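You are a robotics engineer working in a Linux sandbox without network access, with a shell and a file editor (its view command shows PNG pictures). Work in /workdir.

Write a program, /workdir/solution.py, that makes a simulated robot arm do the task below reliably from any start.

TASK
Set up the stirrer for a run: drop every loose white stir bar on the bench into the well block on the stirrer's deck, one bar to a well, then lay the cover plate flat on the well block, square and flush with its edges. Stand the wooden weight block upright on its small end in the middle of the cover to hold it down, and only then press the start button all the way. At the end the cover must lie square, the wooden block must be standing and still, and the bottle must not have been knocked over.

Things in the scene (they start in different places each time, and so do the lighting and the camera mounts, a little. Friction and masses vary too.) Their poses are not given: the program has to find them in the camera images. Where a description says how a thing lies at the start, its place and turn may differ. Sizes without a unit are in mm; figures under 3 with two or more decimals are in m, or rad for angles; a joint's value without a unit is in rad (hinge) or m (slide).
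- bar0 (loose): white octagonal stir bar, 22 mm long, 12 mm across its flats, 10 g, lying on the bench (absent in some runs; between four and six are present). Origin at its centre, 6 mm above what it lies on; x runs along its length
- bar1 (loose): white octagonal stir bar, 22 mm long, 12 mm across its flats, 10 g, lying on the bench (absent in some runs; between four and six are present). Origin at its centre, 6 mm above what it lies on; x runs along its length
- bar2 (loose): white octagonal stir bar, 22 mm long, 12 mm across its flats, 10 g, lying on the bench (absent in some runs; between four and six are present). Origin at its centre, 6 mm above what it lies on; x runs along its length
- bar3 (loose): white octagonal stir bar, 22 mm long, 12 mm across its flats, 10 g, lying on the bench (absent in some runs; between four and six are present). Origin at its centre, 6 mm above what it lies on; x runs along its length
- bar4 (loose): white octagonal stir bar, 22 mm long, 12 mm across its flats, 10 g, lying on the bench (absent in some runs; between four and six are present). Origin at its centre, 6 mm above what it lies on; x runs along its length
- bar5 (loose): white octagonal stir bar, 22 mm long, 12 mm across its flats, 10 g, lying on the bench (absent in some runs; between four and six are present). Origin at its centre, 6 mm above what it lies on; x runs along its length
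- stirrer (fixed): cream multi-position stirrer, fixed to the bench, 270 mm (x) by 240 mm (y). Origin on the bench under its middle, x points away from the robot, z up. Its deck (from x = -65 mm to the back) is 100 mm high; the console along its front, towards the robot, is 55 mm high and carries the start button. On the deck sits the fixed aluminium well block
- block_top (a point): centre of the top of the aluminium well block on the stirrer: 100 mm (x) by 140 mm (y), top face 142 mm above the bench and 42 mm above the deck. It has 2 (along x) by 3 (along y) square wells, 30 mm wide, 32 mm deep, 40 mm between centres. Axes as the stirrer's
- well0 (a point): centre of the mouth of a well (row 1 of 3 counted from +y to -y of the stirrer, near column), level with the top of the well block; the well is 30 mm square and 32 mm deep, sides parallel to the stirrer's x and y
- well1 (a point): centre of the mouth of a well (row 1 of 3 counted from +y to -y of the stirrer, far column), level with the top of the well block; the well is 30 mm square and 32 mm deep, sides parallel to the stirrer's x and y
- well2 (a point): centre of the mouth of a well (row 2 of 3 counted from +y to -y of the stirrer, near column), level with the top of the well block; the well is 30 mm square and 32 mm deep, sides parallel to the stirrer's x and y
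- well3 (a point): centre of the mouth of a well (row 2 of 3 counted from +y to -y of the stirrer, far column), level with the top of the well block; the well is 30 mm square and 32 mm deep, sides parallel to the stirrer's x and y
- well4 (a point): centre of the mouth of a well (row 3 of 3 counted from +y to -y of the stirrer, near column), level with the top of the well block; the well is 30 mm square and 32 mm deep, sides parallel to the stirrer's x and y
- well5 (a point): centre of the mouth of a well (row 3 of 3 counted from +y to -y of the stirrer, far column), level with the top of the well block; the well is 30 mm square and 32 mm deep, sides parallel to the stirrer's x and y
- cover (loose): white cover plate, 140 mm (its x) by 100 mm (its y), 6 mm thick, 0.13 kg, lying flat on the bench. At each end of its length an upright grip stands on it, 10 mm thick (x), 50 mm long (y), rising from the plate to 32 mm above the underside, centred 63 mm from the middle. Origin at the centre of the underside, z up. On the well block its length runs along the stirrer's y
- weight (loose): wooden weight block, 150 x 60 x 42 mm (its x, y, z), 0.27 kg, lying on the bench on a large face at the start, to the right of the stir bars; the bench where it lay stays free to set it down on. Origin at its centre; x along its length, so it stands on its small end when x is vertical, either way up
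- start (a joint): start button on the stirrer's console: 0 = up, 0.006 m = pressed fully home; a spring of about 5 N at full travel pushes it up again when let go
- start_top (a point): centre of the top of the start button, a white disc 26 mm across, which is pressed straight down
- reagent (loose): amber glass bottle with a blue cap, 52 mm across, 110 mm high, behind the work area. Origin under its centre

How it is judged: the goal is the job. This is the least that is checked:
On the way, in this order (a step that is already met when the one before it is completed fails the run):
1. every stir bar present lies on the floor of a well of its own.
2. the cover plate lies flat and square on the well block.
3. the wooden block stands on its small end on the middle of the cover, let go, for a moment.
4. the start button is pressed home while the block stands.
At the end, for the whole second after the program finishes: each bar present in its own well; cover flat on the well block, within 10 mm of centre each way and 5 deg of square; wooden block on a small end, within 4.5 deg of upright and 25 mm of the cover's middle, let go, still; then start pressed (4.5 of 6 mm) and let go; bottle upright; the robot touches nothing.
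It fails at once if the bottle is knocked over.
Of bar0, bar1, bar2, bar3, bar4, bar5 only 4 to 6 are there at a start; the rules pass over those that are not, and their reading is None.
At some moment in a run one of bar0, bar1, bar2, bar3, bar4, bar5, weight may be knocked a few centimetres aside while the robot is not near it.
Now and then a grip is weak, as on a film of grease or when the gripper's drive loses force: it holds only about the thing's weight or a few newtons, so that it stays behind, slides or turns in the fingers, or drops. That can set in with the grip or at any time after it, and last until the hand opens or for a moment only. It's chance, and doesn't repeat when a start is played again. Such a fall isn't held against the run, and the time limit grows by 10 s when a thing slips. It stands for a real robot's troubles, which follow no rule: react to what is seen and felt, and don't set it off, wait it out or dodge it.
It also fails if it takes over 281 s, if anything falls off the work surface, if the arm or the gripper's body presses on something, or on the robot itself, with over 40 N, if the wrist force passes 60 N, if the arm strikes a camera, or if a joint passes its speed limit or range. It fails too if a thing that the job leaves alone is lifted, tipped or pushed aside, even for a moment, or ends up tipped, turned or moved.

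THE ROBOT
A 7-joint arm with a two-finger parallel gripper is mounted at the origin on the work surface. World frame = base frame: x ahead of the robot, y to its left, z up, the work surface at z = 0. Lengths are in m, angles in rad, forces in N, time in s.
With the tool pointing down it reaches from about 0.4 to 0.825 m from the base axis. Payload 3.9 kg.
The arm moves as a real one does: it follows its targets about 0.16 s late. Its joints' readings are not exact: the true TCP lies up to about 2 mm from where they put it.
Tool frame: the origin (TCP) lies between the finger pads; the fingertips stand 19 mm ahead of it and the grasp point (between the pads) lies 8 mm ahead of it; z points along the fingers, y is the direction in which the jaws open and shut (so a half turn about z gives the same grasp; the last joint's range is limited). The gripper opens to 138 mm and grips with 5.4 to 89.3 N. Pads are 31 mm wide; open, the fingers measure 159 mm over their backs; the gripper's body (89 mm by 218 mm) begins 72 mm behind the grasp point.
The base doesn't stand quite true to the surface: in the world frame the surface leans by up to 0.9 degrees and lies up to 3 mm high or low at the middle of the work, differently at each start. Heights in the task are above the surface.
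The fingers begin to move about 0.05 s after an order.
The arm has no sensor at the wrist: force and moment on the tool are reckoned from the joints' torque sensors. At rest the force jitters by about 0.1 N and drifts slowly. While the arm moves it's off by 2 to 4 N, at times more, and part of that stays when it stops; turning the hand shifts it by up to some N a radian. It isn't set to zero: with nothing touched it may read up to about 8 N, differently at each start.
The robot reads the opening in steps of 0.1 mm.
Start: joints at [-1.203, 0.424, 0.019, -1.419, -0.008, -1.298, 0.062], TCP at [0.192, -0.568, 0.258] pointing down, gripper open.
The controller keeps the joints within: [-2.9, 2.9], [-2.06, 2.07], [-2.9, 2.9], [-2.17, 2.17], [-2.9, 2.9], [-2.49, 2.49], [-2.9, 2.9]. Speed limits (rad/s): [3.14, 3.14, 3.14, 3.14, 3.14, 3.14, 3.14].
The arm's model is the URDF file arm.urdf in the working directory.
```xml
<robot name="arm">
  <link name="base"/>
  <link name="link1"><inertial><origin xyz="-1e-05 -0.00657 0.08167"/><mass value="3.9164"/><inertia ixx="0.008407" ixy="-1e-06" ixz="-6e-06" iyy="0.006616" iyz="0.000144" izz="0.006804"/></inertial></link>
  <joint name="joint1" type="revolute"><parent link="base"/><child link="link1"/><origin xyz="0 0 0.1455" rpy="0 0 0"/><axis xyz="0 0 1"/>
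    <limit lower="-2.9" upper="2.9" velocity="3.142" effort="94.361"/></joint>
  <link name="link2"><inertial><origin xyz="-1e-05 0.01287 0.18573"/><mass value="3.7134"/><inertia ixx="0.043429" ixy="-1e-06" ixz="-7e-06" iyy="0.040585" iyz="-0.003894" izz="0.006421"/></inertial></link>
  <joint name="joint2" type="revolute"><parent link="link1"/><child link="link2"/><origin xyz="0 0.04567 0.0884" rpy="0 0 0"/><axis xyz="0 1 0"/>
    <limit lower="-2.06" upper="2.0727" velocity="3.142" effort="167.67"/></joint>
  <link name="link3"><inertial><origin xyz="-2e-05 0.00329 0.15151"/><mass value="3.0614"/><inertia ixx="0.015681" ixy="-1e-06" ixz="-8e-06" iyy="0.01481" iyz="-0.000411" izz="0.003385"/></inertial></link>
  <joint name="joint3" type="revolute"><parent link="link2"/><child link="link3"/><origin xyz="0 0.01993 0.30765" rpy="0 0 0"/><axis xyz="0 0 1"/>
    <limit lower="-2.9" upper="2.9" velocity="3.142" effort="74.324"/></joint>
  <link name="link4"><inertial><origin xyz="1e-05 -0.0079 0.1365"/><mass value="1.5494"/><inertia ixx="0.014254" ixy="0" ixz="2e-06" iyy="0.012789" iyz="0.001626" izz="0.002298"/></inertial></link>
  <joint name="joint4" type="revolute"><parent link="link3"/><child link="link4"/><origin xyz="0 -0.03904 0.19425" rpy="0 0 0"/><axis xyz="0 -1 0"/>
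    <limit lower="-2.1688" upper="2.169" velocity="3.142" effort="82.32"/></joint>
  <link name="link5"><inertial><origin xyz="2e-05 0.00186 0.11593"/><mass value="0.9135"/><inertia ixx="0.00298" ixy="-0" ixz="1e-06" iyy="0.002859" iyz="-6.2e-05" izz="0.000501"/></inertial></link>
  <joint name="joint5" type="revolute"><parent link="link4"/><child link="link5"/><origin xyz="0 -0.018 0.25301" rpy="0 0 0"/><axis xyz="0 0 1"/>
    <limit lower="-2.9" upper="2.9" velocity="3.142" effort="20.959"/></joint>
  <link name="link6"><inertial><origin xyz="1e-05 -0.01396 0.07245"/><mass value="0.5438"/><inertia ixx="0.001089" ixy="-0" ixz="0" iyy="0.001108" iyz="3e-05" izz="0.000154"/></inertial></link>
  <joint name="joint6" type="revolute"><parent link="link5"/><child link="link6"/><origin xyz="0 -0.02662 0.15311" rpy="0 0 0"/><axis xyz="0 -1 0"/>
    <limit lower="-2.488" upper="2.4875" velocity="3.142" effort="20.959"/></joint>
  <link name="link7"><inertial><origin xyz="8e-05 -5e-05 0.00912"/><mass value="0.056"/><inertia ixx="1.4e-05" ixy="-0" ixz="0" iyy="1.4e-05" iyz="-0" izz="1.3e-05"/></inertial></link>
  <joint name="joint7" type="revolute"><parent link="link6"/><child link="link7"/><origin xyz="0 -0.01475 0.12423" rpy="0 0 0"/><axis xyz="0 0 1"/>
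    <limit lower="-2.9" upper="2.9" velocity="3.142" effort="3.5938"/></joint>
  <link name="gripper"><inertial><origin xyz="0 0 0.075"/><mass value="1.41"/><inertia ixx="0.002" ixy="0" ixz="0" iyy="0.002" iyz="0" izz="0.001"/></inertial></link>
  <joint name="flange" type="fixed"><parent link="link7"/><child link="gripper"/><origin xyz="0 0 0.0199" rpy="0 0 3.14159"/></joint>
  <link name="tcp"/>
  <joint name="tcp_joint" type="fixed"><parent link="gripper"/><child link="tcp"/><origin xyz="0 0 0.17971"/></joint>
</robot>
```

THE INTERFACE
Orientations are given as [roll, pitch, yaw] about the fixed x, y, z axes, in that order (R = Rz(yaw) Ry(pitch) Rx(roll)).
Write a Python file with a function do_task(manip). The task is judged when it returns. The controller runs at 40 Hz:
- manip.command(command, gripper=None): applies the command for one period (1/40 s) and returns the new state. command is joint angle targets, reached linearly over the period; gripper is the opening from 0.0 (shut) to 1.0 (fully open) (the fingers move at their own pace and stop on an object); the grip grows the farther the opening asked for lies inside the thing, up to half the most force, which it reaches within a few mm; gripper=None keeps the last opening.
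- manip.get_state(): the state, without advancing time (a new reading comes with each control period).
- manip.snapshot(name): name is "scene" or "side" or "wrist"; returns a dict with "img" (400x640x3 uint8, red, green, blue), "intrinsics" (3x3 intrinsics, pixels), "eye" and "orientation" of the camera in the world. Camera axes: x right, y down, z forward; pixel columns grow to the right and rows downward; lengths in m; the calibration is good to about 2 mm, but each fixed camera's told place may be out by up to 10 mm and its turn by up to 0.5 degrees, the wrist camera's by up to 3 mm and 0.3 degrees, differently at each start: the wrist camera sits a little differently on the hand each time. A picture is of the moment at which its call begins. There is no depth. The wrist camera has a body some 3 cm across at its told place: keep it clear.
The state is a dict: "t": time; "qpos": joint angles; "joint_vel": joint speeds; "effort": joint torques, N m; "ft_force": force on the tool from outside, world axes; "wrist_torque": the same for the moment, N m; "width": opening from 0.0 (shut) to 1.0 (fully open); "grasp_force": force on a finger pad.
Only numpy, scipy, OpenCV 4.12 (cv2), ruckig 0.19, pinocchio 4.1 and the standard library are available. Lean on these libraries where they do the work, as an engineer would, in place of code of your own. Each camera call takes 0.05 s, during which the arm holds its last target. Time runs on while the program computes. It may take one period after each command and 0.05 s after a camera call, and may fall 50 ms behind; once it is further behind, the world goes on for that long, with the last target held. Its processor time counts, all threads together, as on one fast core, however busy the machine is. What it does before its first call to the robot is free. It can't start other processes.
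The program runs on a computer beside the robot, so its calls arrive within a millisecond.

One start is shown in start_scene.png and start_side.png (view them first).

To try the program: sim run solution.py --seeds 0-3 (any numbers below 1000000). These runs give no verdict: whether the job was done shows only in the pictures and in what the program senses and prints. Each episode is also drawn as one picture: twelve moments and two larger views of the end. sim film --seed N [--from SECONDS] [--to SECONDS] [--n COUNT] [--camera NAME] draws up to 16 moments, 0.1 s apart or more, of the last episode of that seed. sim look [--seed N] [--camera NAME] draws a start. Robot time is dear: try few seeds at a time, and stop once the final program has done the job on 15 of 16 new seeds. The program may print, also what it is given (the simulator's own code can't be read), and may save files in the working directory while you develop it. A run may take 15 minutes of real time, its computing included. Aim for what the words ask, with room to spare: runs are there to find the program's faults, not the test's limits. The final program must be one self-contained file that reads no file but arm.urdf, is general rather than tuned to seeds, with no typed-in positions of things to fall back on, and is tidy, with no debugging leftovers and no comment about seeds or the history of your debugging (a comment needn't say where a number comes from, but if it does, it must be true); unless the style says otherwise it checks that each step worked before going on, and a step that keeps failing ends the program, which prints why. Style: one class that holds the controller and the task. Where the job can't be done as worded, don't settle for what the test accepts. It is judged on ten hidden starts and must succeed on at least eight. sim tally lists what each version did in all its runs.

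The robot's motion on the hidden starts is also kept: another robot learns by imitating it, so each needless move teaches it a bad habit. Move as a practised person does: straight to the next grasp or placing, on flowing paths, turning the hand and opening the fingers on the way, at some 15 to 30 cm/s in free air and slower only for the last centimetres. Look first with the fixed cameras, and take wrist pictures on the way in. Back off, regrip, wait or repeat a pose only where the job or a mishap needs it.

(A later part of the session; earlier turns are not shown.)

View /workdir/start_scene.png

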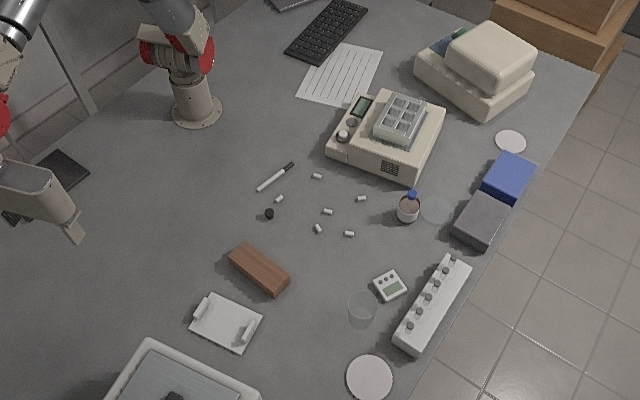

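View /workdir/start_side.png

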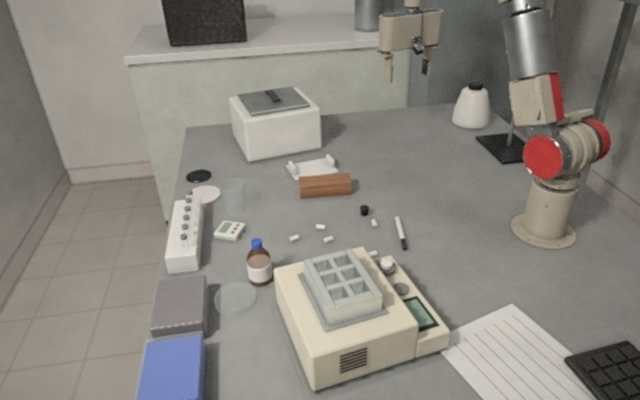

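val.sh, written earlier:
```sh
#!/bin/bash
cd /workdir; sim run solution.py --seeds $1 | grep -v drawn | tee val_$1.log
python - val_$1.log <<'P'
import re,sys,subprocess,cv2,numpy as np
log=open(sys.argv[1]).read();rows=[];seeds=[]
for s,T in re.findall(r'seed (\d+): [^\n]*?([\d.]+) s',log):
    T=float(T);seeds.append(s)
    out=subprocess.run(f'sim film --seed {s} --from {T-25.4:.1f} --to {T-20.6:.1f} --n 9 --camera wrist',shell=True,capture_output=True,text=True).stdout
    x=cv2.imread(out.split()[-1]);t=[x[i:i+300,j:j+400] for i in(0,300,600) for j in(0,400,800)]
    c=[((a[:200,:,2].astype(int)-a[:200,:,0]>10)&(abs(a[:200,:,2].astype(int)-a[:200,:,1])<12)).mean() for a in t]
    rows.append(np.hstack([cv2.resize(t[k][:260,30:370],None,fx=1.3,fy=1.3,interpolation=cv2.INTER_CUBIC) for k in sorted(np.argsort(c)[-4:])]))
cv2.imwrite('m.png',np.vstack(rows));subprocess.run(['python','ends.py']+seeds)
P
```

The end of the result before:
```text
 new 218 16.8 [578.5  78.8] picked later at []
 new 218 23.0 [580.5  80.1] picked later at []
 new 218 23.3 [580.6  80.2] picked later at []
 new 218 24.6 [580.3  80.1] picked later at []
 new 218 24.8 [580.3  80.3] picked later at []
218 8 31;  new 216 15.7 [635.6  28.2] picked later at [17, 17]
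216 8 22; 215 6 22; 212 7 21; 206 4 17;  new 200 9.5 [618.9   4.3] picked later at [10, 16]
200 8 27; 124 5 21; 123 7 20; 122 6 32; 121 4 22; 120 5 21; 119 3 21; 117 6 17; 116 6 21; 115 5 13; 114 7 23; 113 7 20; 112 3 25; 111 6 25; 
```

```bash
cd /workdir && export OPENBLAS_NUM_THREADS=1; md5sum solution.py; nproc; timeout 240 ./val.sh 220-223
```

View /workdir/m0.png

View /workdir/m.png

```text
a6aa251a080c7f8dfa3e94de8b9fe2ac  solution.py
4
seed 220: ran (50.68 s, 0.08 s of it while the program computed)
  peaks (forces smoothed over 0.04 s; joint_speed as a share of its limit): {'wrist_N': 16.36, 'joint_speed': 0.49}
  printed:
    Done after 49.4 s.
seed 221: ran (59.06 s, 0.06 s of it while the program computed)
  peaks (forces smoothed over 0.04 s; joint_speed as a share of its limit): {'wrist_N': 19.35, 'joint_speed': 0.42}
  printed:
    Done after 57.8 s.
seed 222: ran (57.53 s)
  peaks (forces smoothed over 0.04 s; joint_speed as a share of its limit): {'wrist_N': 20.51, 'joint_speed': 0.4}
  printed:
    Done after 56.2 s.
seed 223: ran (61.05 s)
  peaks (forces smoothed over 0.04 s; joint_speed as a share of its limit): {'wrist_N': 14.44, 'joint_speed': 0.56}
  printed:
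    Done after 59.8 s.
4 run
```

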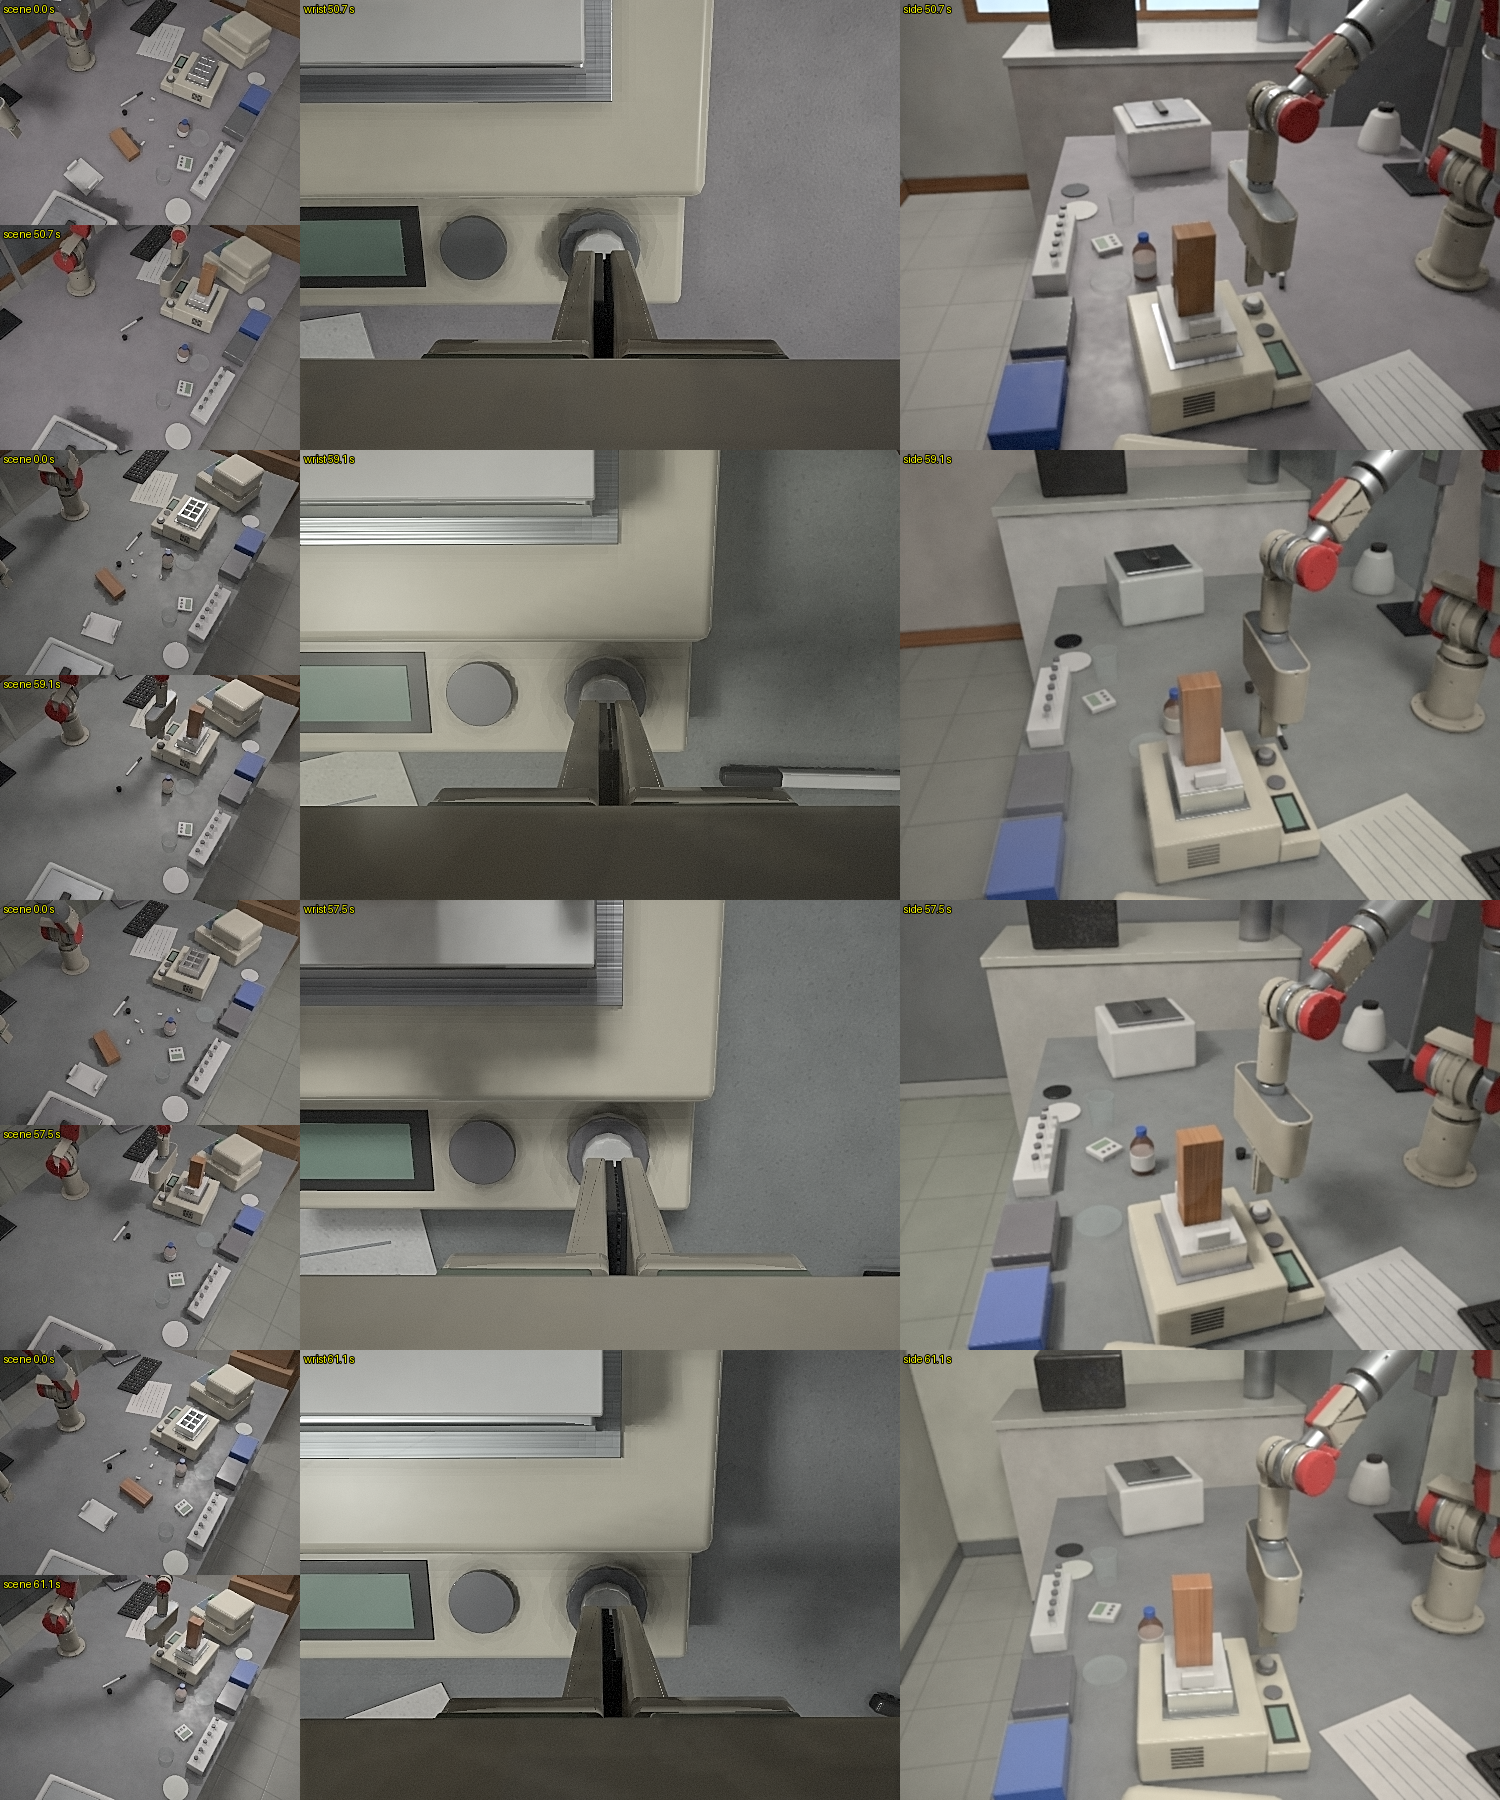

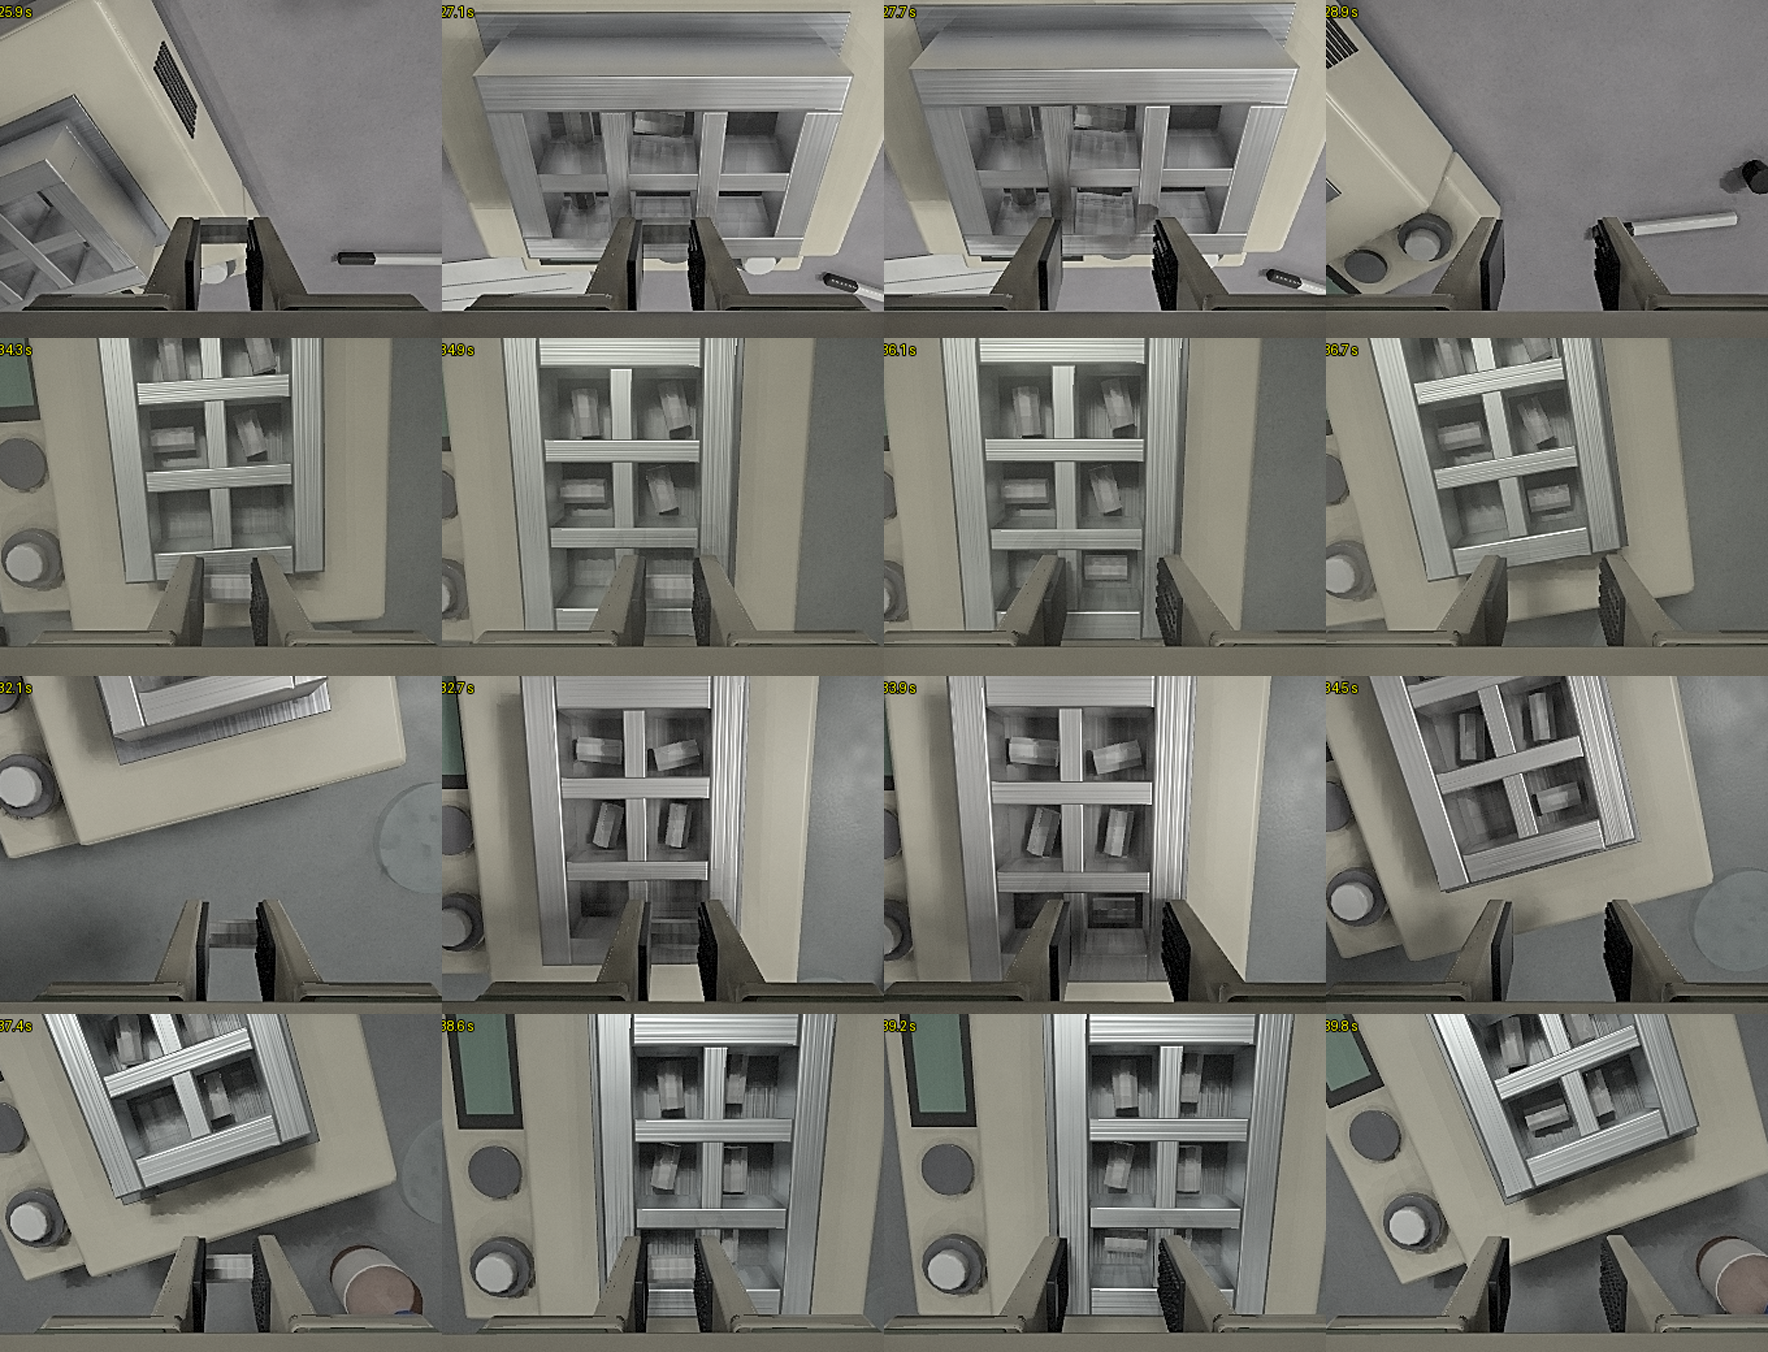

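```bash
cd /workdir && export OPENBLAS_NUM_THREADS=1; timeout 220 ./val.sh 218,224,225,226
```

View /workdir/m0.png

View /workdir/m.png

```text
seed 218: ran (59.33 s, 0.08 s of it while the program computed)
  peaks (forces smoothed over 0.04 s; joint_speed as a share of its limit): {'wrist_N': 18.97, 'joint_speed': 0.5}
  printed:
    48.0 s: the grip is weak, gripping again
    Done after 58.0 s.
seed 224: ran (61.8 s, 0.1 s of it while the program computed)
  peaks (forces smoothed over 0.04 s; joint_speed as a share of its limit): {'wrist_N': 21.01, 'joint_speed': 0.46}
  printed:
    12.2 s, load_bar: the bar slipped
    21.8 s, load_bar: the bar slipped
    Done after 60.5 s.
seed 225: ran (56.73 s)
  peaks (forces smoothed over 0.04 s; joint_speed as a share of its limit): {'wrist_N': 17.23, 'joint_speed': 0.45}
  printed:
    Done after 55.4 s.
seed 226: ran (56.15 s, 0.1 s of it while the program computed)
  peaks (forces smoothed over 0.04 s; joint_speed as a share of its limit): {'wrist_N': 25.82, 'joint_speed': 0.42}
  printed:
    Done after 54.9 s.
4 run
```

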